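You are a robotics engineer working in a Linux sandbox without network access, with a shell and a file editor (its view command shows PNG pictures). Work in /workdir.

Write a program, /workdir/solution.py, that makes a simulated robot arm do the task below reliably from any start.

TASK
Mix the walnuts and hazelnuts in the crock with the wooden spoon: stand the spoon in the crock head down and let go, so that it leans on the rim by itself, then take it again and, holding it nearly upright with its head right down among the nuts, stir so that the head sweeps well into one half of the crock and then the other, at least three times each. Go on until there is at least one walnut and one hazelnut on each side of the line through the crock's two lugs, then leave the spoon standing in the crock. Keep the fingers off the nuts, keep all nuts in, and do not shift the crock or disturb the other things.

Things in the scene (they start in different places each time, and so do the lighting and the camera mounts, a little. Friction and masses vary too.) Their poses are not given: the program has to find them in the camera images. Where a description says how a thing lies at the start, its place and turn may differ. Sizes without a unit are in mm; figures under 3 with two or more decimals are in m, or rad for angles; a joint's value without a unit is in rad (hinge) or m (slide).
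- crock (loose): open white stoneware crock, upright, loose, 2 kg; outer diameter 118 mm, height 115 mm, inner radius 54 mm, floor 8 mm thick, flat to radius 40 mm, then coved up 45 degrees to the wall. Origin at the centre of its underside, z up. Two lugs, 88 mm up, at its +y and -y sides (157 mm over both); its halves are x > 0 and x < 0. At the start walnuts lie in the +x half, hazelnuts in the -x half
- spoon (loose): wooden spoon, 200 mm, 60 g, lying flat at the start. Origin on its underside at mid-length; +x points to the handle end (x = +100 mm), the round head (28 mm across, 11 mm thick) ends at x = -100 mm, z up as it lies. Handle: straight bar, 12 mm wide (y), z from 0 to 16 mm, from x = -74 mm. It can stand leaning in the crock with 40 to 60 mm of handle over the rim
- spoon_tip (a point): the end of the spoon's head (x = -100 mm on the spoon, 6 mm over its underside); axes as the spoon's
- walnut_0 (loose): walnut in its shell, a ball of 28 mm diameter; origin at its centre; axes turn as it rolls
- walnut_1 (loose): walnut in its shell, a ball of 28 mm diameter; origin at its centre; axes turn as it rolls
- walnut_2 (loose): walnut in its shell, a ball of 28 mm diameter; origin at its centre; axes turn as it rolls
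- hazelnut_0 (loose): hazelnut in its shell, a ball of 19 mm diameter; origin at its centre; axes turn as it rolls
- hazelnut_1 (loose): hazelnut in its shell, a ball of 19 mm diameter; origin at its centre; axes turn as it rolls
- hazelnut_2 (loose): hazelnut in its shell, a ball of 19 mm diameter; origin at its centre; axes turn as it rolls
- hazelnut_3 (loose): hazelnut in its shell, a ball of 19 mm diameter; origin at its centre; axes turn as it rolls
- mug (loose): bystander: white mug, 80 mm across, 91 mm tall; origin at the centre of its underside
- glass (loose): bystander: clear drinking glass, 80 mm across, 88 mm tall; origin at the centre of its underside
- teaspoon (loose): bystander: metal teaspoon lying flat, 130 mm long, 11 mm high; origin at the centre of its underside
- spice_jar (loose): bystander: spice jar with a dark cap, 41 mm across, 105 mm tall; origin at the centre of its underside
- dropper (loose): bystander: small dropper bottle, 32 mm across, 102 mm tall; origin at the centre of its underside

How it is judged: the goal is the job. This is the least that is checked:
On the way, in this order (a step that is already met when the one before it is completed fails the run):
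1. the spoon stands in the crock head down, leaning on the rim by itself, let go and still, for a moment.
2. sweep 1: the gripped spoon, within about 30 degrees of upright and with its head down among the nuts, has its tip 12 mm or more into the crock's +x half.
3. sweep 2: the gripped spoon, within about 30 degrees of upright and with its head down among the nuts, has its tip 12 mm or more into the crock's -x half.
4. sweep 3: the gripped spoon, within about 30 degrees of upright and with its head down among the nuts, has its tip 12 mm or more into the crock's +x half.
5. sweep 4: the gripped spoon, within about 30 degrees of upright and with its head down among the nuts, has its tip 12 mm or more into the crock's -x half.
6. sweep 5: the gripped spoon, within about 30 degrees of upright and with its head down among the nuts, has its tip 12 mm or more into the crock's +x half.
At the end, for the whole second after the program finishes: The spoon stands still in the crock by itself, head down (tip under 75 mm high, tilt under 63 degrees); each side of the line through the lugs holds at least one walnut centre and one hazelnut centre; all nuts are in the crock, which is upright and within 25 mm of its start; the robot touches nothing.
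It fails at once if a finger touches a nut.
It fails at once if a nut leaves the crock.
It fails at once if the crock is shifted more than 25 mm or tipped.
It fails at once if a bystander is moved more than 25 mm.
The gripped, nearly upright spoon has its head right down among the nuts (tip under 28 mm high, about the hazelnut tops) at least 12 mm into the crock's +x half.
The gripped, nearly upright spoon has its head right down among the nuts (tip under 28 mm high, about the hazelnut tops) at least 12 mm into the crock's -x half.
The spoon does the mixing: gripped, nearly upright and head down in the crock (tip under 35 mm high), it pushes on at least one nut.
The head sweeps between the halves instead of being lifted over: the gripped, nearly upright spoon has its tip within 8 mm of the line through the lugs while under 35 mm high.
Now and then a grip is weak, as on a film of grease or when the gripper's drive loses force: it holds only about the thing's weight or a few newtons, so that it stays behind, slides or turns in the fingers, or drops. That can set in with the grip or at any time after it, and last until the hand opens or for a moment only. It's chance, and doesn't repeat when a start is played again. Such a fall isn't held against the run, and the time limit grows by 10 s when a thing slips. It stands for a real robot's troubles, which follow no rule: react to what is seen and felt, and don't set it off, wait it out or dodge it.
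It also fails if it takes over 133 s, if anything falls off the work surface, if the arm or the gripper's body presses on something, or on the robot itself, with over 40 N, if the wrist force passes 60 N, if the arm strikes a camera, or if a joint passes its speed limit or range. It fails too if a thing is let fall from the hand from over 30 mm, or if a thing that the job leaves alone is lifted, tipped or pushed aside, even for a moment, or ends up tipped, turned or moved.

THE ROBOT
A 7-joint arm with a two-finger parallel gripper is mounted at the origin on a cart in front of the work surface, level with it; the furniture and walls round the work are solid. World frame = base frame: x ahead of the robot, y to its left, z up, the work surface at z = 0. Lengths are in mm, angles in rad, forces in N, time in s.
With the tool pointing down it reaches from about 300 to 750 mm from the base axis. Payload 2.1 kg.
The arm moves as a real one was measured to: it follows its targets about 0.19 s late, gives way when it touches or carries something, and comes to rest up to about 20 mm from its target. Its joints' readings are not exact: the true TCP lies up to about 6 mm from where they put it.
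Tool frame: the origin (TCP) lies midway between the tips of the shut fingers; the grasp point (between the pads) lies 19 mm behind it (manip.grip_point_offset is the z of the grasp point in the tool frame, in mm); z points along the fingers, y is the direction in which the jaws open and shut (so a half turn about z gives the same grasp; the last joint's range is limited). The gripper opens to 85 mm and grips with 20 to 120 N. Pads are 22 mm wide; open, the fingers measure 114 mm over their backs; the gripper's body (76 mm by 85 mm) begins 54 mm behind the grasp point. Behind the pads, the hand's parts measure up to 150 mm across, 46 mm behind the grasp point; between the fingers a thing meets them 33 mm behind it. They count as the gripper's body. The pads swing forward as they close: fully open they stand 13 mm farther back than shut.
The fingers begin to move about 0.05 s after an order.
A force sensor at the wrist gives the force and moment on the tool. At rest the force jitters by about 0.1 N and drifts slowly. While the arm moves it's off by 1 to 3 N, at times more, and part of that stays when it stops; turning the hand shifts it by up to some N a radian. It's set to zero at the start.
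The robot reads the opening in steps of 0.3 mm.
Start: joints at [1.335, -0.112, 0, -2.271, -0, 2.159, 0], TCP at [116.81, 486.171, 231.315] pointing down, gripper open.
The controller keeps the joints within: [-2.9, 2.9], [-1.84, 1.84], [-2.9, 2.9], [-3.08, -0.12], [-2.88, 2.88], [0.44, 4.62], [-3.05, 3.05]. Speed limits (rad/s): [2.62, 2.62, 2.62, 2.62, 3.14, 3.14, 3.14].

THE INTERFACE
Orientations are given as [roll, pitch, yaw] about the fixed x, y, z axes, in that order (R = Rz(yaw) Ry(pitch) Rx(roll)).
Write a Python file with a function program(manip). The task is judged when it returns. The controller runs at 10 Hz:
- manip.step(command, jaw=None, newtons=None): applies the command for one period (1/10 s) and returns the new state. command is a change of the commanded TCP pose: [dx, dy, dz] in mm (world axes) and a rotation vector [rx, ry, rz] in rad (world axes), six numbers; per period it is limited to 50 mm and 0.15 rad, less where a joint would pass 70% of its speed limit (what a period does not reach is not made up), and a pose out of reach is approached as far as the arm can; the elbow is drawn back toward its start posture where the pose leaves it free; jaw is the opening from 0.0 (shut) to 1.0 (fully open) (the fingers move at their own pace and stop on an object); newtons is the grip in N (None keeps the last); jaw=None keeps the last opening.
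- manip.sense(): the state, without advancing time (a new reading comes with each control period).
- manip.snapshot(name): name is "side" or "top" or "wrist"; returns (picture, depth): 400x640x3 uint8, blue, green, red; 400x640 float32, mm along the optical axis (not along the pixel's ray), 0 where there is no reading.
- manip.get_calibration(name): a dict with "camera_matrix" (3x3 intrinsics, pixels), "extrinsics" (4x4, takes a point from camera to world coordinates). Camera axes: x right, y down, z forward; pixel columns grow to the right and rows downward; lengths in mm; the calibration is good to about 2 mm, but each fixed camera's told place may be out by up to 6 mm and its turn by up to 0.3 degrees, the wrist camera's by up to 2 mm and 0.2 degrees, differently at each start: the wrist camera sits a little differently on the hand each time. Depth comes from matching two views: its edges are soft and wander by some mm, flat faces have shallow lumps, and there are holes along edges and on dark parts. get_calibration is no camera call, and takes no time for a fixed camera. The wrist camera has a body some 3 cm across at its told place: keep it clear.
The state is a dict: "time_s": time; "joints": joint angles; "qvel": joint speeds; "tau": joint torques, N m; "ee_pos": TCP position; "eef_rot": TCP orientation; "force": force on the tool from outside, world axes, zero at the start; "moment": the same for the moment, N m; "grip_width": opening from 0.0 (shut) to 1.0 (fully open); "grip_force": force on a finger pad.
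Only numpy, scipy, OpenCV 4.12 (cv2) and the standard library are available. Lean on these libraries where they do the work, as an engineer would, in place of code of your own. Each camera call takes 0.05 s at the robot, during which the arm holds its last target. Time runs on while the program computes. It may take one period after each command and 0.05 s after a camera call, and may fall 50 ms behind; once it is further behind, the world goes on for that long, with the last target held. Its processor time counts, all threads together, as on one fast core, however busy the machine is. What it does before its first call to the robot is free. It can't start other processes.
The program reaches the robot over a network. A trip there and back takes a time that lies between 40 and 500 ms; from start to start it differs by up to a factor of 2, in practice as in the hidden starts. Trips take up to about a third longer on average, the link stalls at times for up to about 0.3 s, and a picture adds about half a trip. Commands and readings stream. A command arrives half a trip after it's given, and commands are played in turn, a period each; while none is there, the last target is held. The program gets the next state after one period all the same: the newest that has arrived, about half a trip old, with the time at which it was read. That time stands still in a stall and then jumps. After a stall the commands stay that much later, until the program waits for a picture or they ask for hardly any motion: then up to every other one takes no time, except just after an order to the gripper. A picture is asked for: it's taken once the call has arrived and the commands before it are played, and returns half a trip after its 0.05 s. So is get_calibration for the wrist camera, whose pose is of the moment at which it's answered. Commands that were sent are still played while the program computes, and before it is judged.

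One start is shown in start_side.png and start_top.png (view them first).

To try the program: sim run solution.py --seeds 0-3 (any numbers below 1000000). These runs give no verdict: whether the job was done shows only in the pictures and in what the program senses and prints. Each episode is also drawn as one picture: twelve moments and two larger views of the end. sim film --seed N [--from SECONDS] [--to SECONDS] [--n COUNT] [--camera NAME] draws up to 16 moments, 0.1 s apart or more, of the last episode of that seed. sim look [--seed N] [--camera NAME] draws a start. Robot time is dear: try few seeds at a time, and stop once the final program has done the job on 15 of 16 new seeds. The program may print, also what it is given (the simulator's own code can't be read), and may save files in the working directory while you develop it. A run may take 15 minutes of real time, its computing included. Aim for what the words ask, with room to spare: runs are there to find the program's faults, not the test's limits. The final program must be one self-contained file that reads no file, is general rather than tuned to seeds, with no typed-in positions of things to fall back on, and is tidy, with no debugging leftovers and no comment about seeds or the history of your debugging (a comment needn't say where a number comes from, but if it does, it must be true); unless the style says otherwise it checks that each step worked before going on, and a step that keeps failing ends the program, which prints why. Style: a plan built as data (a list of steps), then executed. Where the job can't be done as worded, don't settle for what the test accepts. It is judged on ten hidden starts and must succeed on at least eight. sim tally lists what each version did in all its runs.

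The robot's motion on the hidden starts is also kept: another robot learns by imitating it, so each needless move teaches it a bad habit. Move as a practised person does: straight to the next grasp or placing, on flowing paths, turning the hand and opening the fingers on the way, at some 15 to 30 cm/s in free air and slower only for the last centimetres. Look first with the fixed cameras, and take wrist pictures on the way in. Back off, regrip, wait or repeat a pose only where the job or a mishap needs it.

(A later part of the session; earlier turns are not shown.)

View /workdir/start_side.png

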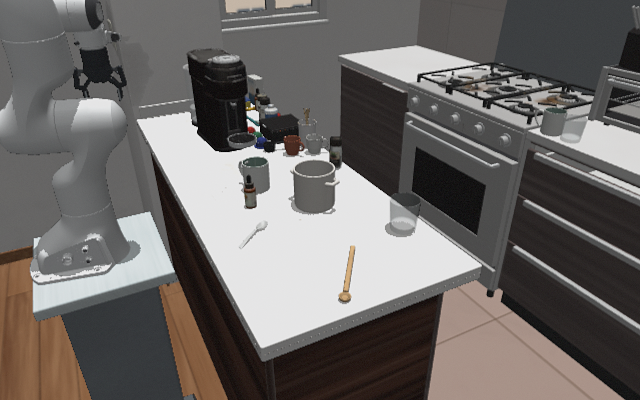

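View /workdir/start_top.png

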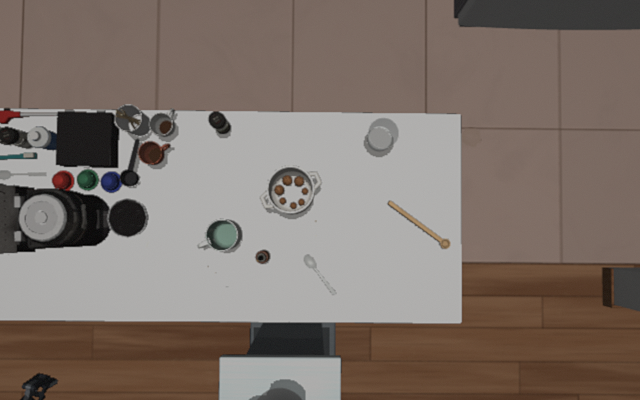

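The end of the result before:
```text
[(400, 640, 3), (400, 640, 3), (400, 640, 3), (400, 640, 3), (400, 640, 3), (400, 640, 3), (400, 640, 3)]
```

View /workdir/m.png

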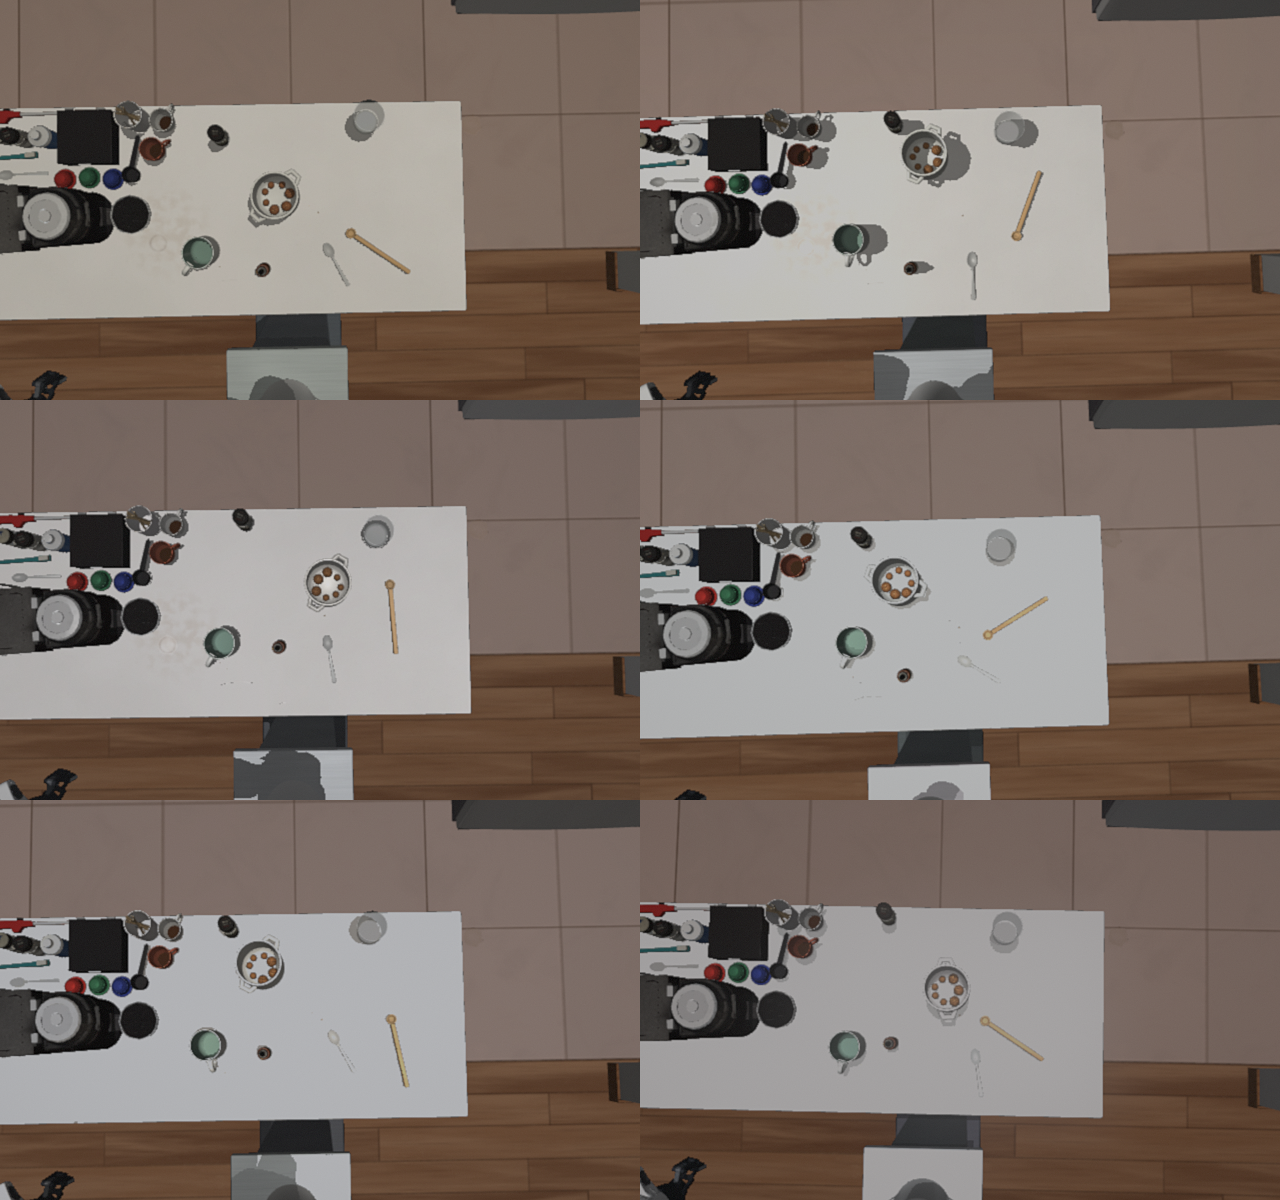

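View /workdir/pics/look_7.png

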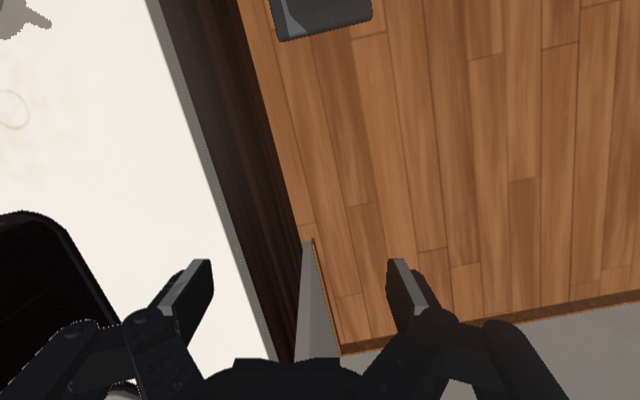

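```bash
cd /workdir; mkdir -p d; cat > probe.py <<'E'
import numpy as np, pickle, time, os
def program(m):
    out={}
    print(m.sense(), m.grip_point_offset)
    for n in ('top','side','wrist'):
        c=m.get_calibration(n); p,d=m.snapshot(n)
        out[n]=(p,d,c); print(n,m.sense()['time_s'],np.round(c['camera_matrix'],1).tolist(),np.round(c['extrinsics'],3).tolist())
    out['s']=m.sense()
    pickle.dump(out,open(f'd/start_{time.time_ns()}.pkl','wb'))
E
sim run probe.py --seeds 0-7; ls d
```

```text
seed 0: ran (3.83 s, 0.28 s of it while the program computed)
  peaks (forces smoothed over 0.04 s; joint_speed as a share of its limit): {'wrist_N': 0.04, 'joint_speed': 0.0}
  printed:
    {'time_s': 0.0, 'joints': array([ 1.33499714e+00, -1.11844380e-01,  5.69270056e-06, -2.27735478e+00,
           -1.50615970e-07,  2.15859358e+00,  5.53484733e-06]), 'qvel': array([-2.94775442e-03, -1.43927419e-03, -2.56579860e-03, -4.43647847e-05,
            1.29516582e-03,  4.57463978e-03,  1.89203805e-04]), 'tau': array([ -0.0365945 , -27.23039193,  -0.08743813,  23.74349735,
             0.65665303,   2.67645512,   0.04456383]), 'ee_pos': array([116.12216194, 483.31254965, 228.42262659]), 'eef_rot': array([3.14159186, 0.00691681, 1.33499734]), 'force': array([0., 0., 0.]), 'moment': array([-0.00236366, -0.0015289 , -0.00355532]), 'grip_force': 0.0, 'grip_width': 0.9991803278688525} -18.700000000000003
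    top 0.7083 [[511.0, 0.0, 321.1], [0.0, 511.0, 204.8], [0.0, 0.0, 1.0]] [[0.003, -0.999, 0.051, 488.612], [-1.0, -0.003, -0.001, -71.773], [0.001, -0.051, -0.999, 1360.722], [0.0, 0.0, 0.0, 1.0]]
    side 1.3333 [[480.4, 0.0, 315.3], [0.0, 480.4, 205.9], [0.0, 0.0, 1.0]] [[0.886, -0.242, 0.396, 19.08], [-0.463, -0.423, 0.778, -1120.874], [-0.021, -0.873, -0.487, 686.87], [0.0, 0.0, 0.0, 1.0]]
    wrist 2.3417 [[302.8, 0.0, 317.5], [0.0, 302.8, 197.9], [0.0, 0.0, 1.0]] [[-0.972, 0.223, 0.074, 89.297], [0.236, 0.923, 0.304, 405.547], [-0.001, 0.313, -0.95, 371.205], [0.0, 0.0, 0.0, 1.0]]
seed 1: ran (2.68 s, 0.09 s of it while the program computed)
  peaks (forces smoothed over 0.04 s; joint_speed as a share of its limit): {'wrist_N': 0.04, 'joint_speed': 0.0}
  printed:
    {'time_s': 0.0, 'joints': array([ 1.33500069e+00, -1.11841125e-01,  7.38244885e-07, -2.27735831e+00,
            8.52957833e-07,  2.15860298e+00, -1.48718172e-06]), 'qvel': array([-0.00252136, -0.00035639,  0.0029973 ,  0.00247814,  0.00166118,
            0.00236134,  0.00102458]), 'tau': array([ -0.03153051, -27.19271107,  -0.06932356,  23.78835222,
             0.69021868,   2.69092721,   0.04397385]), 'ee_pos': array([116.1227721 , 483.31321266, 228.42022437]), 'eef_rot': array([-3.14159202,  0.00691421,  1.33500244]), 'force': array([0., 0., 0.]), 'moment': array([ 0.00350842, -0.00802711,  0.0023749 ]), 'grip_force': 0.0, 'grip_width': 0.9991803278688525} -18.700000000000003
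    top 0.3583 [[511.0, 0.0, 321.1], [0.0, 511.0, 204.8], [0.0, 0.0, 1.0]] [[-0.019, -0.999, 0.026, 488.388], [-1.0, 0.019, -0.007, -82.463], [0.006, -0.026, -1.0, 1356.238], [0.0, 0.0, 0.0, 1.0]]
    side 0.7083 [[480.4, 0.0, 315.3], [0.0, 480.4, 205.9], [0.0, 0.0, 1.0]] [[0.892, -0.24, 0.382, 36.662], [-0.451, -0.458, 0.766, -1115.883], [-0.009, -0.856, -0.517, 710.072], [0.0, 0.0, 0.0, 1.0]]
    wrist 1.275 [[302.8, 0.0, 317.5], [0.0, 302.8, 197.9], [0.0, 0.0, 1.0]] [[-0.972, 0.223, 0.074, 89.298], [0.236, 0.923, 0.304, 405.547], [-0.001, 0.313, -0.95, 371.205], [0.0, 0.0, 0.0, 1.0]]
seed 2: ran (3.26 s, 0.27 s of it while the program computed)
  peaks (forces smoothed over 0.04 s; joint_speed as a share of its limit): {'wrist_N': 0.04, 'joint_speed': 0.0}
  printed:
    {'time_s': 0.0, 'joints': array([ 1.33500548e+00, -1.11841003e-01,  3.02315158e-06, -2.27735511e+00,
           -3.01221639e-06,  2.15860583e+00,  8.80432365e-07]), 'qvel': array([ 0.00178577,  0.000807  ,  0.00159649, -0.00217012,  0.00130123,
            0.00087353,  0.00012324]), 'tau': array([-3.72742740e-02, -2.72272978e+01, -1.25640607e-01,  2.37430863e+01,
            6.66976108e-01,  2.67901246e+00,  3.80600685e-03]), 'ee_pos': array([116.12058745, 483.3159583 , 228.42185257]), 'eef_rot': array([3.14158981, 0.00690827, 1.33500927]), 'force': array([0., 0., 0.]), 'moment': array([ 0.00088358,  0.00460972, -0.00251063]), 'grip_force': 0.0, 'grip_width': 0.9991803278688525} -18.700000000000003
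    top 0.5917 [[511.0, 0.0, 321.1], [0.0, 511.0, 204.8], [0.0, 0.0, 1.0]] [[-0.029, -0.998, 0.048, 474.66], [-1.0, 0.03, 0.003, -89.988], [-0.004, -0.048, -0.999, 1385.107], [0.0, 0.0, 0.0, 1.0]]
    side 1.0667 [[480.4, 0.0, 315.3], [0.0, 480.4, 205.9], [0.0, 0.0, 1.0]] [[0.894, -0.229, 0.386, 41.742], [-0.449, -0.424, 0.786, -1120.935], [-0.016, -0.876, -0.482, 705.159], [0.0, 0.0, 0.0, 1.0]]
    wrist 1.8083 [[302.8, 0.0, 317.5], [0.0, 302.8, 197.9], [0.0, 0.0, 1.0]] [[-0.972, 0.223, 0.074, 89.3], [0.236, 0.923, 0.304, 405.546], [-0.001, 0.313, -0.95, 371.205], [0.0, 0.0, 0.0, 1.0]]
seed 3: ran (3.61 s, 0.28 s of it while the program computed)
  peaks (forces smoothed over 0.04 s; joint_speed as a share of its limit): {'wrist_N': 0.04, 'joint_speed': 0.0}
  printed:
    {'time_s': 0.0, 'joints': array([ 1.33500203e+00, -1.11841642e-01, -5.25192290e-07, -2.27735551e+00,
            5.63441844e-06,  2.15860111e+00,  2.00067711e-06]), 'qvel': array([ 0.00026373,  0.00138248, -0.00072636, -0.00149121, -0.00011145,
           -0.00162613, -0.00025701]), 'tau': array([ 9.81635550e-04, -2.72112068e+01, -1.05967837e-01,  2.37086742e+01,
            6.65996474e-01,  2.70088339e+00,  5.18380088e-02]), 'ee_pos': array([116.12203056, 483.31413803, 228.42158211]), 'eef_rot': array([-3.14158794,  0.00691276,  1.33499638]), 'force': array([0., 0., 0.]), 'moment': array([-0.00233501, -0.00324608, -0.00496383]), 'grip_force': 0.0, 'grip_width': 0.9991803278688525} -18.700000000000003
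    top 0.6667 [[511.0, 0.0, 321.1], [0.0, 511.0, 204.8], [0.0, 0.0, 1.0]] [[-0.013, -0.999, 0.034, 489.91], [-1.0, 0.013, 0.002, -90.414], [-0.003, -0.034, -0.999, 1380.024], [0.0, 0.0, 0.0, 1.0]]
    side 1.225 [[480.4, 0.0, 315.3], [0.0, 480.4, 205.9], [0.0, 0.0, 1.0]] [[0.897, -0.198, 0.395, 18.694], [-0.441, -0.456, 0.773, -1123.392], [0.027, -0.868, -0.496, 701.856], [0.0, 0.0, 0.0, 1.0]]
    wrist 2.1417 [[302.8, 0.0, 317.5], [0.0, 302.8, 197.9], [0.0, 0.0, 1.0]] [[-0.972, 0.223, 0.074, 89.298], [0.236, 0.923, 0.304, 405.547], [-0.001, 0.313, -0.95, 371.205], [0.0, 0.0, 0.0, 1.0]]
seed 4: ran (3.36 s, 0.33 s of it while the program computed)
  peaks (forces smoothed over 0.04 s; joint_speed as a share of its limit): {'wrist_N': 0.04, 'joint_speed': 0.0}
  printed:
    {'time_s': 0.0, 'joints': array([ 1.33500153e+00, -1.11840975e-01,  2.01994999e-06, -2.27735266e+00,
            1.59403451e-06,  2.15860086e+00, -5.70872697e-06]), 'qvel': array([-0.00087495, -0.00152652, -0.00148958,  0.00064332,  0.00100687,
           -0.00043606, -0.00026457]), 'tau': array([-2.37518378e-02, -2.72577931e+01, -1.19737652e-01,  2.37499966e+01,
            6.48854977e-01,  2.72861857e+00, -5.32218028e-03]), 'ee_pos': array([116.12205566, 483.3152436 , 228.42251251]), 'eef_rot': array([-3.14159152,  0.00691082,  1.33500836]), 'force': array([0., 0., 0.]), 'moment': array([ 0.0092199 , -0.00662212,  0.00990111]), 'grip_force': 0.0, 'grip_width': 0.9991803278688525} -18.700000000000003
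    top 0.6667 [[511.0, 0.0, 321.1], [0.0, 511.0, 204.8], [0.0, 0.0, 1.0]] [[-0.033, -0.998, 0.053, 490.578], [-0.999, 0.033, -0.008, -84.256], [0.007, -0.053, -0.999, 1352.836], [0.0, 0.0, 0.0, 1.0]]
    side 1.1417 [[480.4, 0.0, 315.3], [0.0, 480.4, 205.9], [0.0, 0.0, 1.0]] [[0.891, -0.211, 0.402, 25.68], [-0.453, -0.45, 0.77, -1114.612], [0.019, -0.868, -0.496, 710.634], [0.0, 0.0, 0.0, 1.0]]
    wrist 1.9167 [[302.8, 0.0, 317.5], [0.0, 302.8, 197.9], [0.0, 0.0, 1.0]] [[-0.972, 0.223, 0.074, 89.298], [0.236, 0.923, 0.304, 405.547], [-0.001, 0.313, -0.95, 371.205], [0.0, 0.0, 0.0, 1.0]]
seed 5: ran (2.64 s)
  peaks (forces smoothed over 0.04 s; joint_speed as a share of its limit): {'wrist_N': 0.04, 'joint_speed': 0.0}
  printed:
    {'time_s': 0.0, 'joints': array([ 1.33500230e+00, -1.11844742e-01,  1.09618990e-06, -2.27736093e+00,
            2.26891277e-06,  2.15859640e+00, -6.78473880e-06]), 'qvel': array([-1.46208296e-03, -2.81637365e-03,  7.35753369e-04, -8.98195576e-05,
            1.17382693e-03, -3.52953753e-03, -1.95514351e-03]), 'tau': array([-8.03523937e-03, -2.72669452e+01, -8.52025331e-02,  2.36913299e+01,
            6.42055374e-01,  2.66965448e+00,  5.99408255e-02]), 'ee_pos': array([116.12097007, 483.31098244, 228.42027805]), 'eef_rot': array([-3.14159085,  0.00691979,  1.33500891]), 'force': array([0., 0., 0.]), 'moment': array([-0.00077919,  0.00208564,  0.0033433 ]), 'grip_force': 0.0, 'grip_width': 0.9991803278688525} -18.700000000000003
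    top 0.2667 [[511.0, 0.0, 321.1], [0.0, 511.0, 204.8], [0.0, 0.0, 1.0]] [[-0.02, -0.998, 0.059, 464.997], [-1.0, 0.02, -0.004, -84.072], [0.003, -0.059, -0.998, 1382.844], [0.0, 0.0, 0.0, 1.0]]
    side 0.6417 [[480.4, 0.0, 315.3], [0.0, 480.4, 205.9], [0.0, 0.0, 1.0]] [[0.903, -0.224, 0.367, 47.618], [-0.429, -0.434, 0.792, -1126.077], [-0.018, -0.873, -0.488, 695.953], [0.0, 0.0, 0.0, 1.0]]
    wrist 1.2333 [[302.8, 0.0, 317.5], [0.0, 302.8, 197.9], [0.0, 0.0, 1.0]] [[-0.972, 0.223, 0.074, 89.299], [0.236, 0.923, 0.304, 405.547], [-0.001, 0.313, -0.95, 371.205], [0.0, 0.0, 0.0, 1.0]]
seed 6: ran (2.91 s)
  peaks (forces smoothed over 0.04 s; joint_speed as a share of its limit): {'wrist_N': 0.04, 'joint_speed': 0.0}
  printed:
    {'time_s': 0.0, 'joints': array([ 1.33499682e+00, -1.11845326e-01,  9.67871055e-07, -2.27735703e+00,
           -4.19286432e-06,  2.15860522e+00, -6.37958593e-07]), 'qvel': array([ 1.60327805e-04, -1.75478177e-03, -1.08142230e-03,  8.58998695e-04,
            4.82025589e-04, -6.14204008e-04,  1.15689286e-05]), 'tau': array([ 8.20337300e-03, -2.71946637e+01, -8.58300368e-02,  2.37502569e+01,
            6.25405156e-01,  2.69832718e+00,  1.76657972e-02]), 'ee_pos': array([116.1258182 , 483.31414101, 228.4230802 ]), 'eef_rot': array([3.14158908, 0.00690649, 1.33500075]), 'force': array([0., 0., 0.]), 'moment': array([0.00405624, 0.00147611, 0.00188131]), 'grip_force': 0.0, 'grip_width': 0.9991803278688525} -18.700000000000003
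    top 0.3083 [[511.0, 0.0, 321.1], [0.0, 511.0, 204.8], [0.0, 0.0, 1.0]] [[0.024, -0.999, 0.046, 472.777], [-1.0, -0.024, 0.005, -102.796], [-0.003, -0.046, -0.999, 1383.742], [0.0, 0.0, 0.0, 1.0]]
    side 0.7583 [[480.4, 0.0, 315.3], [0.0, 480.4, 205.9], [0.0, 0.0, 1.0]] [[0.897, -0.214, 0.387, 21.928], [-0.442, -0.445, 0.778, -1125.935], [0.006, -0.869, -0.494, 711.089], [0.0, 0.0, 0.0, 1.0]]
    wrist 1.475 [[302.8, 0.0, 317.5], [0.0, 302.8, 197.9], [0.0, 0.0, 1.0]] [[-0.972, 0.223, 0.074, 89.298], [0.236, 0.923, 0.304, 405.547], [-0.001, 0.313, -0.95, 371.205], [0.0, 0.0, 0.0, 1.0]]
seed 7: ran (2.73 s)
  peaks (forces smoothed over 0.04 s; joint_speed as a share of its limit): {'wrist_N': 0.04, 'joint_speed': 0.0}
  printed:
    {'time_s': 0.0, 'joints': array([ 1.33499812e+00, -1.11840854e-01,  2.10913689e-07, -2.27736229e+00,
            1.62267342e-06,  2.15859755e+00, -8.24698496e-07]), 'qvel': array([ 1.00098609e-04,  2.42821132e-05,  2.24192494e-03, -1.71546291e-03,
            9.63047150e-04,  1.28878009e-03, -1.35648849e-03]), 'tau': array([  0.04072292, -27.25342597,  -0.14849915,  23.78512663,
             0.64608447,   2.63594434,   0.04733329]), 'ee_pos': array([116.1233626 , 483.30972161, 228.41782997]), 'eef_rot': array([-3.14159133,  0.00692389,  1.33499826]), 'force': array([0., 0., 0.]), 'moment': array([-0.00495134,  0.00331584,  0.00898282]), 'grip_force': 0.0, 'grip_width': 0.9991803278688525} -18.700000000000003
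    top 0.275 [[511.0, 0.0, 321.1], [0.0, 511.0, 204.8], [0.0, 0.0, 1.0]] [[-0.016, -0.999, 0.032, 489.708], [-1.0, 0.015, -0.027, -73.537], [0.027, -0.032, -0.999, 1352.959], [0.0, 0.0, 0.0, 1.0]]
    side 0.6833 [[480.4, 0.0, 315.3], [0.0, 480.4, 205.9], [0.0, 0.0, 1.0]] [[0.901, -0.19, 0.389, 20.88], [-0.433, -0.435, 0.789, -1139.89], [0.019, -0.88, -0.475, 681.127], [0.0, 0.0, 0.0, 1.0]]
    wrist 1.3167 [[302.8, 0.0, 317.5], [0.0, 302.8, 197.9], [0.0, 0.0, 1.0]] [[-0.972, 0.223, 0.074, 89.298], [0.236, 0.923, 0.304, 405.546], [-0.001, 0.313, -0.95, 371.206], [0.0, 0.0, 0.0, 1.0]]
8 run
start_1799219785688817004.pkl
start_1799219790951623855.pkl
start_1799219791186084611.pkl
start_1799219794589507862.pkl
start_1799219809196970473.pkl
start_1799219817779872726.pkl
start_1799219817849205611.pkl
start_1799219826173931258.pkl
```

```bash
cd /workdir; cat > viz.py <<'E'
import pickle,glob,numpy as np,cv2
def cloud(d,c):
    K,T=np.array(c['camera_matrix']),np.array(c['extrinsics'])
    v,u=np.mgrid[:400,:640]
    P=np.stack([(u-K[0,2])/K[0,0]*d,(v-K[1,2])/K[1,1]*d,d],-1)
    return P@T[:3,:3].T+T[:3,3]
if __name__=='__main__':
    fs=sorted(glob.glob('d/start*'))
    rows=[]
    for f in fs[:2]:
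        o=pickle.load(open(f,'rb'))
        for n,box in (('top',(100,320,180,480)),('side',(110,330,200,500))):
            p,d,c=o[n]; W=cloud(d,c)
            h=cv2.applyColorMap(np.clip((W[...,2]+15)*255/140,0,255).astype(np.uint8),cv2.COLORMAP_TURBO); h[d==0]=0
            a,b,e,g=box
            rows.append(cv2.resize(np.hstack([p[a:b,e:g],h[a:b,e:g]]),None,fx=2,fy=2,interpolation=cv2.INTER_NEAREST))
    cv2.imwrite('m.png',np.vstack(rows))
    from scipy.spatial.transform import Rotation as R
    s=o['s'];T=np.eye(4);T[:3,:3]=R.from_euler('xyz',s['eef_rot']).as_matrix();T[:3,3]=s['ee_pos']
    print(np.round(np.linalg.inv(T)@o['wrist'][2]['extrinsics'],4))
E
python3 viz.py
```

View /workdir/m.png

```text
[[ 1.90000e-03  9.47400e-01  3.20000e-01 -8.28667e+01]
 [-1.00000e+00  1.60000e-03  1.30000e-03 -7.91590e+00]
 [ 7.00000e-04 -3.20000e-01  9.47400e-01 -1.42213e+02]
 [ 0.00000e+00  0.00000e+00  0.00000e+00  1.00000e+00]]
```

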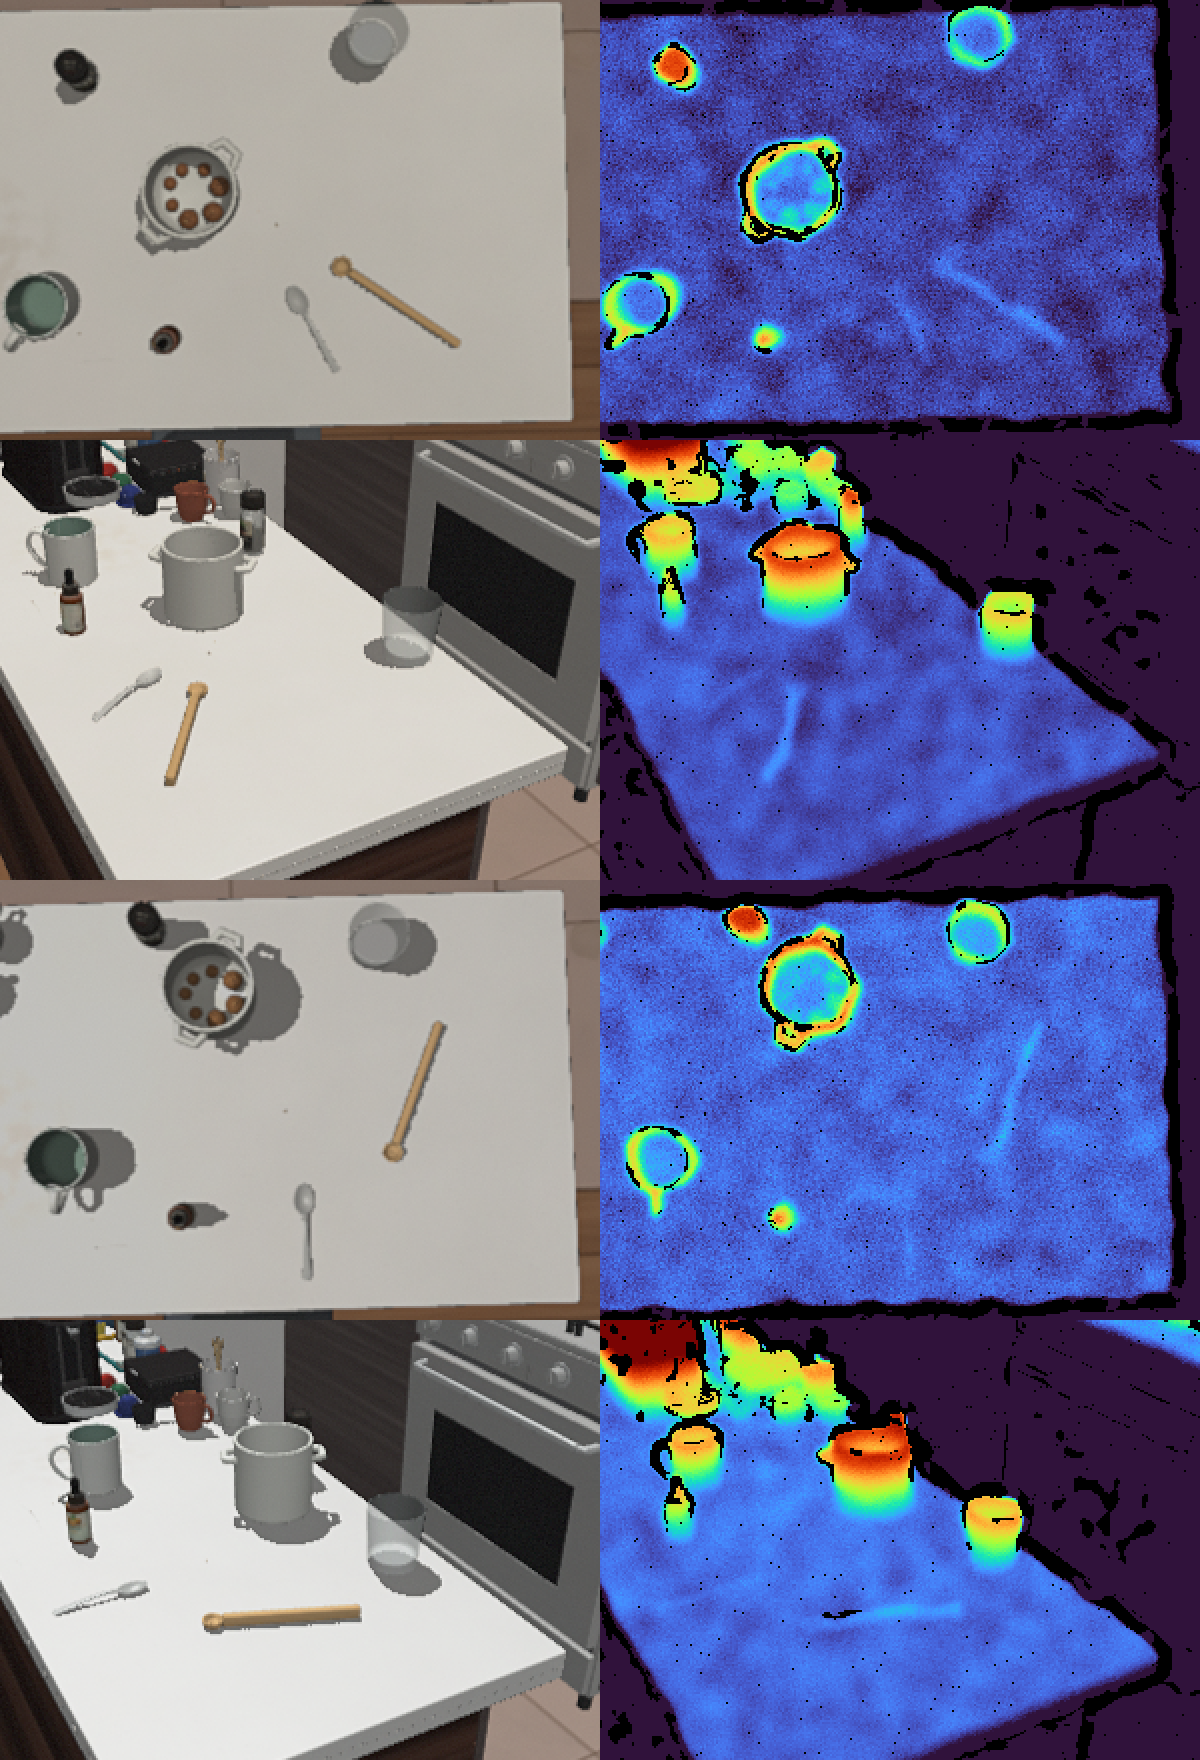

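```bash
cd /workdir; cat > kin.py <<'E'
import numpy as np
from scipy.spatial.transform import Rotation as Rot
DH=[(0,333,0),(0,0,-1),(0,316,1),(82.5,0,1),(-82.5,384,-1),(0,0,1),(88,0,1)]
Q0=np.array([1.335,-0.112,0,-2.271,0,2.159,0])
LO=np.array([-2.9,-1.84,-2.9,-3.08,-2.88,.44,-3.05]);HI=np.array([2.9,1.84,2.9,-.12,2.88,4.62,3.05])
L=107
def fk(q,L):
    q=np.atleast_2d(q);n=len(q);T=np.tile(np.eye(4),(n,1,1));Z=[];O=[]
    for i,(a,d,s) in enumerate(DH):
        c=1-abs(s);ct,st=np.cos(q[:,i]),np.sin(q[:,i]);A=np.zeros((n,4,4))
        A[:,0,0]=ct;A[:,0,1]=-st;A[:,0,3]=a;A[:,1,0]=st*c;A[:,1,1]=ct*c;A[:,1,2]=-s;A[:,1,3]=-s*d
        A[:,2,0]=st*s;A[:,2,1]=ct*s;A[:,2,2]=c;A[:,2,3]=c*d;A[:,3,3]=1
        T=T@A;Z.append(T[:,:3,2]);O.append(T[:,:3,3])
    p=T[:,:3,3]+L*T[:,:3,2];Z=np.stack(Z,1);O=np.stack(O,1)
    J=np.concatenate([np.cross(Z,p[:,None]-O)/1000,Z],2).transpose(0,2,1)
    return p,T[:,:3,:3],J
if __name__=='__main__':
    p,R,J=fk(Q0,107);print(p,Rot.from_matrix(R).as_euler('xyz'))
    L=107+p[0,2]-231.315;print(L)
    print(fk(np.array([1.335,-0.11184,0,-2.277355,0,2.1586,0]),L)[0])
    def ori(psi,b): # psi: heading of camera side
        return (Rot.from_euler('z',psi[:,None]+np.pi)*Rot.from_euler('y',b[:,None])*Rot.from_euler('x',np.pi)).as_matrix()
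    np.set_printoptions(precision=2,suppress=True,linewidth=200)
    for g in ([450,-300,10],[600,-380,10]):
      for b in (.35,.6,.8):
        rel=np.radians([-180,-170,-160,-135,-90,-45,0,45,90,135,160,170,180]);az=np.arctan2(g[1],g[0])
        psi=az+np.pi+rel;q=np.tile(Q0,(len(psi),1));p0=fk(Q0,L)[0][0]
        for t in np.r_[np.linspace(0,1,60),np.ones(20)]:
            pt=p0+(np.array(g)-p0)*t+np.array([100,50,150])*np.sin(np.pi*t)
            Rt=ori(1.335+np.pi+(psi-1.335-np.pi)*t,np.full(len(psi),b*t))
            for k in range(2):
                p,R,J=fk(q,L);e=np.c_[(pt-p)/1000,Rot.from_matrix(Rt@R.transpose(0,2,1)).as_rotvec()]
                Jp=J.transpose(0,2,1)@np.linalg.inv(J@J.transpose(0,2,1)+1e-4*np.eye(6))
                n=.05*(Q0-q);q=q+(Jp@(e-(J@n[...,None])[...,0])[...,None])[...,0]+n
        print(g,b,R[6][:,2]);print(np.c_[np.degrees(rel),q,1000*np.linalg.norm(e[:,:3],axis=1)])
E
python3 kin.py
```

```text
[[116.78673698 486.07299792 404.80664541]] [[3.14159265 0.         1.335     ]]
280.49164540820067
[[116.12356657 483.31284521 228.32925713]]
[450, -300, 10] 0.35 [-0.29  0.19 -0.94]
[[-180.      0.29    0.53   -0.69   -2.36    1.51    2.92    1.98    0.02]
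 [-170.      0.25    0.51   -0.69   -2.35    1.52    2.85    1.76    0.02]
 [-160.      0.21    0.5    -0.7    -2.35    1.5     2.78    1.58    0.02]
 [-135.      0.12    0.5    -0.71   -2.32    1.35    2.6     1.23    0.02]
 [ -90.     -0.04    0.56   -0.67   -2.14    0.99    2.28    0.73    0.02]
 [ -45.     -0.13    0.65   -0.59   -1.93    0.67    2.08    0.25    0.03]
 [   0.     -0.1     0.69   -0.54   -1.84    0.37    2.05   -0.24    0.03]
 [  45.      0.      0.62   -0.52   -1.96    0.1     2.24   -0.75    0.03]
 [  90.      0.05    0.5    -0.51   -2.21   -0.2     2.59   -1.23    0.03]
 [ 135.     -0.11    0.4    -0.45   -2.41   -0.6     2.98   -1.69    0.04]
 [ 160.     -0.37    0.39   -0.3    -2.44   -0.86    3.15   -1.98    0.06]
 [ 170.     -0.54    0.39   -0.17   -2.44   -0.94    3.19   -2.13    0.09]
 [ 180.     -0.76    0.39    0.01   -2.44   -0.98    3.2    -2.32    0.13]]
[450, -300, 10] 0.6 [-0.47  0.31 -0.83]
[[-180.      0.43    0.6    -0.84   -2.36    2.41    2.83    1.18    0.03]
 [-170.      0.33    0.54   -0.8    -2.39    2.29    2.74    1.04    0.03]
 [-160.      0.23    0.5    -0.76   -2.4     2.14    2.66    0.96    0.03]
 [-135.      0.02    0.49   -0.7    -2.36    1.73    2.43    0.81    0.03]
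 [ -90.     -0.24    0.62   -0.6    -2.06    1.12    2.05    0.56    0.03]
 [ -45.     -0.33    0.79   -0.49   -1.67    0.67    1.76    0.24    0.04]
 [   0.     -0.24    0.88   -0.46   -1.48    0.31    1.67   -0.19    0.06]
 [  45.      0.      0.79   -0.5    -1.71   -0.      1.93   -0.65    0.04]
 [  90.      0.21    0.6    -0.59   -2.13   -0.4     2.44   -0.97    0.03]
 [ 135.      0.35    0.57   -0.88   -2.38   -1.24    3.07   -0.91    0.04]
 [ 160.     -0.27    0.41   -0.33   -2.28   -2.37    3.01   -0.39    0.08]
 [ 170.     -0.51    0.4    -0.1    -2.26   -2.69    3.01   -0.3     0.09]
 [ 180.     -0.79    0.41    0.16   -2.25   -2.96    3.03   -0.26    0.1 ]]
[450, -300, 10] 0.8 [-0.6  0.4 -0.7]
[[-180.      0.47    0.61   -0.89   -2.45    2.85    2.62    0.77    0.04]
 [-170.      0.32    0.54   -0.82   -2.48    2.65    2.52    0.68    0.03]
 [-160.      0.18    0.5    -0.77   -2.48    2.43    2.43    0.64    0.03]
 [-135.     -0.08    0.51   -0.69   -2.4     1.9     2.22    0.59    0.03]
 [ -90.     -0.4     0.69   -0.54   -1.97    1.18    1.85    0.48    0.03]
 [ -45.     -0.5     0.94   -0.4    -1.42    0.67    1.51    0.27    0.06]
 [   0.     -0.37    1.1    -0.36   -1.1     0.26    1.34   -0.14    0.11]
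 [  45.     -0.02    0.95   -0.47   -1.46   -0.07    1.68   -0.61    0.06]
 [  90.      0.29    0.71   -0.61   -2.05   -0.49    2.3    -0.84    0.03]
 [ 135.      0.34    0.55   -0.76   -2.35   -1.67    2.81   -0.42    0.05]
 [ 160.     -0.01    0.42   -0.47   -2.39   -2.58    2.75   -0.04    0.07]
 [ 170.     -0.1     0.4    -0.41   -2.41   -2.92    2.73    0.11    0.07]
 [ 180.     -0.11    0.4    -0.42   -2.43   -3.25    2.69    0.28    0.08]]
[600, -380, 10] 0.35 [-0.29  0.18 -0.94]
[[-180.      0.11    0.86   -0.68   -1.83    1.12    2.69    2.42    0.04]
 [-170.      0.05    0.83   -0.64   -1.82    1.14    2.66    2.2     0.04]
 [-160.     -0.01    0.81   -0.6    -1.8     1.14    2.61    1.99    0.04]
 [-135.     -0.14    0.81   -0.54   -1.73    1.08    2.44    1.57    0.04]
 [ -90.     -0.34    0.91   -0.44   -1.43    0.82    2.08    1.02    0.06]
 [ -45.     -0.49    1.12   -0.3    -0.95    0.49    1.74    0.53    0.15]
 [   0.     -0.53    1.4    -0.13   -0.38    0.13    1.43   -0.02    5.59]
 [  45.     -0.31    1.12   -0.33   -0.97    0.07    1.79   -0.74    0.14]
 [  90.     -0.19    0.88   -0.35   -1.47   -0.11    2.27   -1.36    0.05]
 [ 135.     -0.33    0.72   -0.2    -1.8    -0.32    2.71   -1.98    0.04]
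 [ 160.     -0.57    0.68    0.     -1.88   -0.44    2.87   -2.39    0.05]
 [ 170.     -0.7     0.68    0.11   -1.89   -0.48    2.9    -2.58    0.05]
 [ 180.     -0.83    0.7     0.23   -1.9    -0.5     2.9    -2.78    0.06]]
[600, -380, 10] 0.6 [-0.51  0.17 -0.84]
[[-180.     -0.01    0.8    -0.47   -1.84    1.79    2.99    1.72    0.03]
 [-170.     -0.05    0.77   -0.47   -1.86    1.78    2.86    1.53    0.03]
 [-160.     -0.1     0.75   -0.47   -1.87    1.72    2.74    1.4     0.03]
 [-135.     -0.25    0.76   -0.45   -1.8     1.46    2.44    1.18    0.03]
 [ -90.     -0.52    0.96   -0.33   -1.33    0.95    1.93    0.9     0.07]
 [ -45.     -0.74    1.49    0.24   -0.27    0.11    1.28    0.69   97.95]
 [   0.    -18.66    2.93  -15.41   -2.66  -10.05   -6.28    5.56  138.88]
 [  45.     -0.06    0.72   -0.38   -1.8    -0.03    1.98   -0.7    36.29]
 [  90.     -0.06    0.98   -0.44   -1.38   -0.27    2.15   -1.18    0.06]
 [ 135.     -0.07    0.76   -0.47   -1.88   -0.7     2.87   -1.51    0.04]
 [ 160.     -0.21    0.74   -0.46   -1.93   -1.06    3.21   -1.62    0.05]
 [ 170.     -0.28    0.76   -0.45   -1.89   -1.25    3.34   -1.63    0.07]
 [ 180.     -0.23    0.85   -0.6    -1.8    -1.41    3.55   -1.55    0.05]]
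[600, -380, 10] 0.8 [-0.53  0.61 -0.6 ]
[[-180.      0.17    0.87   -0.68   -1.87    2.52    2.82    1.13    0.04]
 [-170.      0.04    0.8    -0.59   -1.91    2.38    2.71    1.01    0.03]
 [-160.     -0.08    0.76   -0.53   -1.93    2.19    2.6     0.96    0.03]
 [-135.     -0.32    0.76   -0.43   -1.84    1.72    2.33    0.9     0.03]
 [ -90.     -0.66    1.05   -0.24   -1.22    1.01    1.79    0.85    0.08]
 [ -45.     -3.58   16.97    7.05   18.27   -3.54   19.63   31.85  201.92]
 [   0.     -9.35    2.99   -4.03   24.62   28.93    6.39   -2.17  606.87]
 [  45.     -0.35    1.56   -0.4    -0.15   -0.03    1.07   -0.73  242.6 ]
 [  90.      0.01    1.09   -0.49   -1.27   -0.37    2.03   -1.08    0.08]
 [ 135.      0.17    0.87   -0.71   -1.89   -0.98    2.92   -1.09    0.03]
 [ 160.      0.34    1.15   -1.05   -2.03   -0.69    3.62   -1.48    0.04]
 [ 170.     -0.52    0.7    -0.07   -1.8    -2.6     2.97   -0.38    0.07]
 [ 180.     -0.8     0.72    0.21   -1.78   -2.88    2.99   -0.41    0.08]]
```

```bash
cd /workdir; cat > t1.py <<'E'
import pickle,glob,numpy as np,cv2
from viz import cloud
fs=sorted(glob.glob('d/start*'))
ims=[]
for f in fs:
    o=pickle.load(open(f,'rb'));p,d,c=o['top'];W=cloud(d,c)
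    hsv=cv2.cvtColor(p,cv2.COLOR_BGR2HSV)
    m=(hsv[...,1]>70)&(hsv[...,0]>5)&(hsv[...,0]<28)&(W[...,2]>-30)&(d>0)&(W[...,1]<250)&(W[...,0]>300)
    n,l,st,ce=cv2.connectedComponentsWithStats(m.astype(np.uint8))
    print(f)
    for i in range(1,n):
        if st[i,4]>12: print('  ',st[i,4],W[l==i].mean(0).round(),np.percentile(hsv[l==i],[10,50,90],axis=0).T.round().tolist())
    t=(abs(W[...,2])<20)&(d>0)&(W[...,0]>300)
    print(np.median(W[t][:,2]),np.percentile(W[t][:,0],[.2,99.8]),np.percentile(W[t][:,1],[.2,99.8]),np.median(hsv[t],0))
E
python3 t1.py
```

```text
d/start_1799219785688817004.pkl
   32 [579.  40.  17.] [[11.0, 12.0, 13.0], [87.0, 146.0, 156.0], [81.0, 98.0, 111.0]]
   31 [579.  12.  13.] [[11.0, 12.0, 13.0], [102.0, 139.0, 154.0], [58.0, 79.0, 103.0]]
   29 [562.  57.  14.] [[11.0, 12.0, 13.0], [104.0, 144.0, 157.0], [85.0, 98.0, 110.0]]
   73 [556.  -9.  21.] [[11.0, 12.0, 13.0], [98.0, 140.0, 149.0], [55.0, 72.0, 102.0]]
   28 [533.  55.  13.] [[11.0, 12.0, 12.0], [91.0, 146.0, 157.0], [81.0, 99.0, 111.0]]
   75 [522.  -0.  27.] [[11.0, 12.0, 13.0], [91.0, 143.0, 152.0], [76.0, 94.0, 110.0]]
   71 [514.  32.  29.] [[12.0, 12.0, 13.0], [103.0, 144.0, 152.0], [80.0, 98.0, 106.0]]
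   348 [ 403. -231.    4.] [[16.0, 17.0, 17.0], [85.0, 112.0, 116.0], [118.0, 152.0, 161.0]]
   63 [365.  58.  46.] [[8.0, 10.0, 12.0], [79.0, 103.0, 150.0], [50.0, 72.0, 88.0]]
-4.207667576319636 [300.64078668 791.21040034] [-461.85427496  755.27244585] [ 19.  19. 181.]
d/start_1799219790951623855.pkl
   27 [704.   5.  19.] [[13.0, 14.0, 14.0], [95.0, 136.0, 145.0], [61.0, 66.0, 69.0]]
   27 [694.  30.  21.] [[13.0, 14.0, 15.0], [78.0, 135.0, 144.0], [60.0, 64.0, 69.0]]
   66 [690. -23.  27.] [[13.0, 14.0, 14.0], [108.0, 139.0, 148.0], [67.0, 107.0, 127.0]]
   27 [675.  41.  20.] [[13.0, 14.0, 14.0], [84.0, 134.0, 144.0], [61.0, 66.0, 69.0]]
   62 [656. -25.  37.] [[13.0, 14.0, 14.0], [94.0, 138.0, 148.0], [86.0, 106.0, 125.0]]
   27 [647.  28.  21.] [[13.0, 14.0, 15.0], [82.0, 131.0, 142.0], [62.0, 65.0, 68.0]]
   57 [638.  -1.  41.] [[13.0, 14.0, 14.0], [109.0, 140.0, 146.0], [63.0, 97.0, 122.0]]
   345 [ 526. -260.   11.] [[16.0, 16.0, 17.0], [90.0, 108.0, 111.0], [133.0, 166.0, 180.0]]
   37 [384.  46.  54.] [[8.0, 9.0, 12.0], [85.0, 102.0, 128.0], [41.0, 47.0, 80.0]]
2.311243459495927 [300.94255893 801.66878112] [-470.11222312  781.43500879] [ 20.  11. 190.]
d/start_1799219791186084611.pkl
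   61 [ 623. -103.   30.] [[12.0, 13.0, 14.0], [95.0, 133.0, 144.0], [80.0, 92.0, 104.0]]
   63 [605. -79.  32.] [[12.0, 13.0, 14.0], [99.0, 133.0, 145.0], [78.0, 91.0, 111.0]]
   23 [ 610. -130.   23.] [[12.0, 13.0, 14.0], [100.0, 140.0, 150.0], [82.0, 93.0, 111.0]]
   342 [ 510. -276.   14.] [[15.0, 16.0, 16.0], [77.0, 100.0, 103.0], [120.0, 168.0, 183.0]]
   25 [ 583. -138.   24.] [[12.0, 13.0, 14.0], [86.0, 136.0, 144.0], [86.0, 93.0, 110.0]]
   63 [573. -74.  31.] [[12.0, 13.0, 14.0], [106.0, 133.0, 142.0], [80.0, 90.0, 105.0]]
   23 [ 565. -125.   21.] [[12.0, 13.0, 14.0], [100.0, 139.0, 144.0], [85.0, 94.0, 109.0]]
   27 [557. -99.  18.] [[12.0, 13.0, 13.0], [86.0, 135.0, 146.0], [85.0, 92.0, 109.0]]
   42 [430.  17.  54.] [[7.0, 9.0, 10.0], [81.0, 102.0, 138.0], [46.0, 70.0, 83.0]]
2.282511311013991 [300.77836381 794.87618614] [-476.03780774  777.66373557] [ 10.   5. 185.]
d/start_1799219794589507862.pkl
   33 [715. -12.  21.] [[12.0, 13.0, 13.0], [88.0, 138.0, 142.0], [90.0, 111.0, 132.0]]
   29 [716. -34.  19.] [[12.0, 13.0, 13.0], [88.0, 136.0, 146.0], [92.0, 118.0, 127.0]]
   28 [700. -58.  17.] [[12.0, 13.0, 13.0], [89.0, 140.0, 147.0], [97.0, 119.0, 130.0]]
   29 [692.   3.  18.] [[12.0, 13.0, 13.0], [114.0, 137.0, 142.0], [79.0, 105.0, 129.0]]
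   67 [668. -60.  30.] [[12.0, 13.0, 13.0], [101.0, 136.0, 143.0], [83.0, 102.0, 114.0]]
   76 [662.  -6.  32.] [[12.0, 13.0, 13.0], [92.0, 133.0, 139.0], [71.0, 99.0, 114.0]]
   60 [650. -35.  35.] [[12.0, 13.0, 13.0], [94.0, 136.0, 144.0], [83.0, 103.0, 116.0]]
   322 [ 516. -182.   11.] [[14.0, 15.0, 15.0], [87.0, 103.0, 107.0], [120.0, 138.0, 147.0]]
   33 [435.  20.  50.] [[8.0, 9.0, 10.0], [78.0, 95.0, 125.0], [53.0, 66.0, 84.0]]
2.2132251760828012 [300.95050987 799.44835724] [-471.41193766  776.10464506] [ 20.   8. 182.]
d/start_1799219809196970473.pkl
   29 [658.  66.  19.] [[12.0, 13.0, 13.0], [97.0, 140.0, 147.0], [100.0, 130.0, 149.0]]
   28 [650.  43.  16.] [[12.0, 13.0, 13.0], [86.0, 142.0, 147.0], [107.0, 131.0, 151.0]]
   30 [644.  92.  19.] [[12.0, 13.0, 13.0], [84.0, 140.0, 148.0], [111.0, 128.0, 151.0]]
   28 [623.  34.  20.] [[12.0, 13.0, 13.0], [89.0, 141.0, 146.0], [112.0, 130.0, 152.0]]
   72 [614.  99.  25.] [[12.0, 13.0, 14.0], [93.0, 136.0, 143.0], [97.0, 121.0, 143.0]]
   72 [595.  76.  27.] [[12.0, 13.0, 14.0], [101.0, 137.0, 144.0], [91.0, 121.0, 148.0]]
   63 [598.  46.  37.] [[12.0, 13.0, 13.0], [98.0, 137.0, 146.0], [101.0, 124.0, 147.0]]
   317 [ 520. -229.    8.] [[16.0, 18.0, 21.0], [84.0, 94.0, 105.0], [154.0, 173.0, 180.0]]
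   48 [389.  51.  56.] [[8.0, 9.0, 10.0], [79.0, 99.0, 146.0], [54.0, 82.0, 98.0]]
-0.13172921944590144 [300.7824538  788.90033818] [-467.36077411  747.49056963] [ 90.   3. 181.]
d/start_1799219817779872726.pkl
   28 [682.  62.  17.] [[11.0, 13.0, 13.0], [85.0, 142.0, 156.0], [100.0, 118.0, 137.0]]
   26 [677.  91.  16.] [[12.0, 13.0, 14.0], [101.0, 148.0, 155.0], [102.0, 118.0, 136.0]]
   65 [665.  42.  25.] [[11.0, 13.0, 13.0], [110.0, 142.0, 150.0], [91.0, 111.0, 130.0]]
   25 [657. 103.  14.] [[11.0, 13.0, 13.0], [80.0, 148.0, 154.0], [104.0, 113.0, 136.0]]
   51 [636.  40.  26.] [[12.0, 13.0, 14.0], [101.0, 144.0, 152.0], [85.0, 109.0, 133.0]]
   28 [628.  93.  17.] [[11.0, 13.0, 13.0], [89.0, 144.0, 156.0], [100.0, 115.0, 137.0]]
   54 [616.  65.  38.] [[12.0, 13.0, 13.0], [99.0, 144.0, 152.0], [95.0, 112.0, 125.0]]
   326 [ 428. -292.    8.] [[16.0, 20.0, 24.0], [80.0, 93.0, 103.0], [121.0, 170.0, 179.0]]
   55 [423.  59.  53.] [[8.0, 9.0, 11.0], [79.0, 101.0, 150.0], [67.0, 80.0, 101.0]]
-1.2494476475917509 [300.77293061 793.06734483] [-469.50821349  776.81687869] [113.   6. 181.]
d/start_1799219817849205611.pkl
   58 [604. -73.  30.] [[12.0, 12.0, 13.0], [81.0, 100.0, 108.0], [92.0, 111.0, 131.0]]
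   23 [604. -44.  22.] [[12.0, 13.0, 13.0], [90.0, 105.0, 112.0], [102.0, 117.0, 133.0]]
   26 [583. -24.  25.] [[12.0, 13.0, 13.0], [80.0, 106.0, 112.0], [104.0, 118.0, 135.0]]
   61 [575. -88.  32.] [[11.0, 12.0, 13.0], [84.0, 104.0, 110.0], [101.0, 118.0, 135.0]]
   24 [560. -25.  21.] [[12.0, 12.0, 13.0], [83.0, 108.0, 112.0], [107.0, 120.0, 135.0]]
   61 [546. -78.  36.] [[11.0, 12.0, 14.0], [83.0, 101.0, 106.0], [100.0, 115.0, 129.0]]
   25 [543. -48.  22.] [[12.0, 12.0, 13.0], [81.0, 106.0, 112.0], [105.0, 117.0, 134.0]]
   269 [ 453. -226.   12.] [[16.0, 19.0, 21.0], [74.0, 79.0, 87.0], [144.0, 161.0, 165.0]]
2.650235806049295 [300.77886768 795.11291384] [-474.36239557  775.60765831] [  0.   3. 163.]
d/start_1799219826173931258.pkl
   28 [619.  63.  21.] [[12.0, 13.0, 13.0], [105.0, 140.0, 150.0], [83.0, 96.0, 113.0]]
   27 [610.  82.  21.] [[12.0, 13.0, 13.0], [94.0, 143.0, 154.0], [83.0, 100.0, 114.0]]
   28 [605.  37.  19.] [[12.0, 13.0, 13.0], [90.0, 142.0, 151.0], [78.0, 95.0, 114.0]]
   29 [586.  98.  15.] [[12.0, 13.0, 13.0], [99.0, 140.0, 150.0], [82.0, 97.0, 114.0]]
   67 [575.  29.  35.] [[12.0, 13.0, 13.0], [101.0, 139.0, 148.0], [73.0, 84.0, 100.0]]
   69 [556.  84.  23.] [[12.0, 13.0, 13.0], [98.0, 138.0, 148.0], [67.0, 82.0, 103.0]]
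   67 [556.  53.  29.] [[12.0, 13.0, 14.0], [108.0, 138.0, 148.0], [69.0, 86.0, 100.0]]
   350 [ 452. -395.   10.] [[15.0, 16.0, 17.0], [91.0, 109.0, 113.0], [89.0, 142.0, 158.0]]
   56 [429.   2.  49.] [[8.0, 9.0, 11.0], [74.0, 95.0, 122.0], [57.0, 69.0, 80.0]]
0.7825852262949411 [300.91148551 795.73924533] [-470.72973335  722.40610084] [ 15.   3. 160.]
```

```bash
cd /workdir; cat > e1.py <<'E'
import numpy as np, cv2, pickle, time
from scipy.spatial.transform import Rotation as Rot
def ori(psi,b): return (Rot.from_euler('z',psi+np.pi)*Rot.from_euler('y',b)*Rot.from_euler('x',np.pi))
def cloud(d,c):
    K,T=np.array(c['camera_matrix']),np.array(c['extrinsics'])
    v,u=np.mgrid[:400,:640]
    P=np.stack([(u-K[0,2])/K[0,0]*d,(v-K[1,2])/K[1,1]*d,d],-1)
    return P@T[:3,:3].T+T[:3,3]
def program(m):
    log=[];pics=[]
    c=m.get_calibration('top');p,d=m.snapshot('top');W=cloud(d,c);pics.append(('top',p,d,c,m.sense()))
    hsv=cv2.cvtColor(p,cv2.COLOR_BGR2HSV)
    k=(hsv[...,1]>60)&(hsv[...,0]>5)&(hsv[...,0]<28)&(W[...,2]>-30)&(d>0)&(W[...,1]<150)&(W[...,0]>300)
    n,l,st,ce=cv2.connectedComponentsWithStats(k.astype(np.uint8));i=1+np.argmax(st[1:,4])
    sp=W[l==i].mean(0); cr=np.median(W[k&(l!=i)&(W[...,0]>480)],0)
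    cur=np.array([116.81,486.171,231.315,1.335+np.pi,0]);
    def go(x,j=None):
        nonlocal cur
        s=m.step(np.r_[x[:3]-cur[:3],(ori(*x[3:])*ori(*cur[3:]).inv()).as_rotvec()],j);cur=np.array(x,float);log.append((cur,s))
    def mv(x,T,bulge=(0,0,0),hold=12):
        a=cur.copy();x=np.array(x,float)
        for t in np.linspace(0,1,int(T*10)+1)[1:]:
            s=t*t*(3-2*t);y=a+(x-a)*s;y[:3]+=np.array(bulge)*4*s*(1-s);go(y,.55)
        for _ in range(hold):go(x)
    def pic():
        p,d=m.snapshot('wrist');s=m.sense();pics.append(('wrist',p,d,m.get_calibration('wrist'),s))
    az=np.arctan2(sp[1],sp[0])
    mv([sp[0]-60,sp[1],130,az+2*np.pi-.1,.5],5,(80,50,100));pic()
    mv([sp[0]-60,sp[1],60,az+2*np.pi-.1,.5],1);pic()
    mv([cr[0],cr[1]-70,300,2.5*np.pi-np.pi,-.4],3,(0,0,50));pic()
    mv([cr[0],cr[1]-70,170,1.5*np.pi,-.4],1.5);pic()
    mv([cr[0],cr[1]+70,170,1.5*np.pi,.5],2);pic()
    mv([cr[0],cr[1]+28,180,1.5*np.pi,.1],1.5);pic()
    for t in np.linspace(0,4*np.pi,41): go([cr[0]+28*np.sin(t),cr[1]+28*np.cos(t),180,1.5*np.pi,.1])
    mv(cur,.1)
    for k in range(3):
        for _ in range(2):mv(cur+np.eye(5)[k]*3,.1,hold=6)
    pickle.dump((log,pics),open(f'd/e1_{time.time_ns()}.pkl','wb'))
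E
sim run e1.py --seeds 0-1
```

```text
seed 0: ran (39.93 s, 0.69 s of it while the program computed)
  peaks (forces smoothed over 0.04 s; joint_speed as a share of its limit): {'wrist_N': 0.72, 'joint_speed': 0.71}
seed 1: ran (36.89 s, 0.85 s of it while the program computed)
  peaks (forces smoothed over 0.04 s; joint_speed as a share of its limit): {'wrist_N': 2.98, 'joint_speed': 0.66}
seed 0 drawn, picture: /workdir/pics/film_10_0.png
seed 1 drawn, picture: /workdir/pics/film_10_1.png
2 run
```

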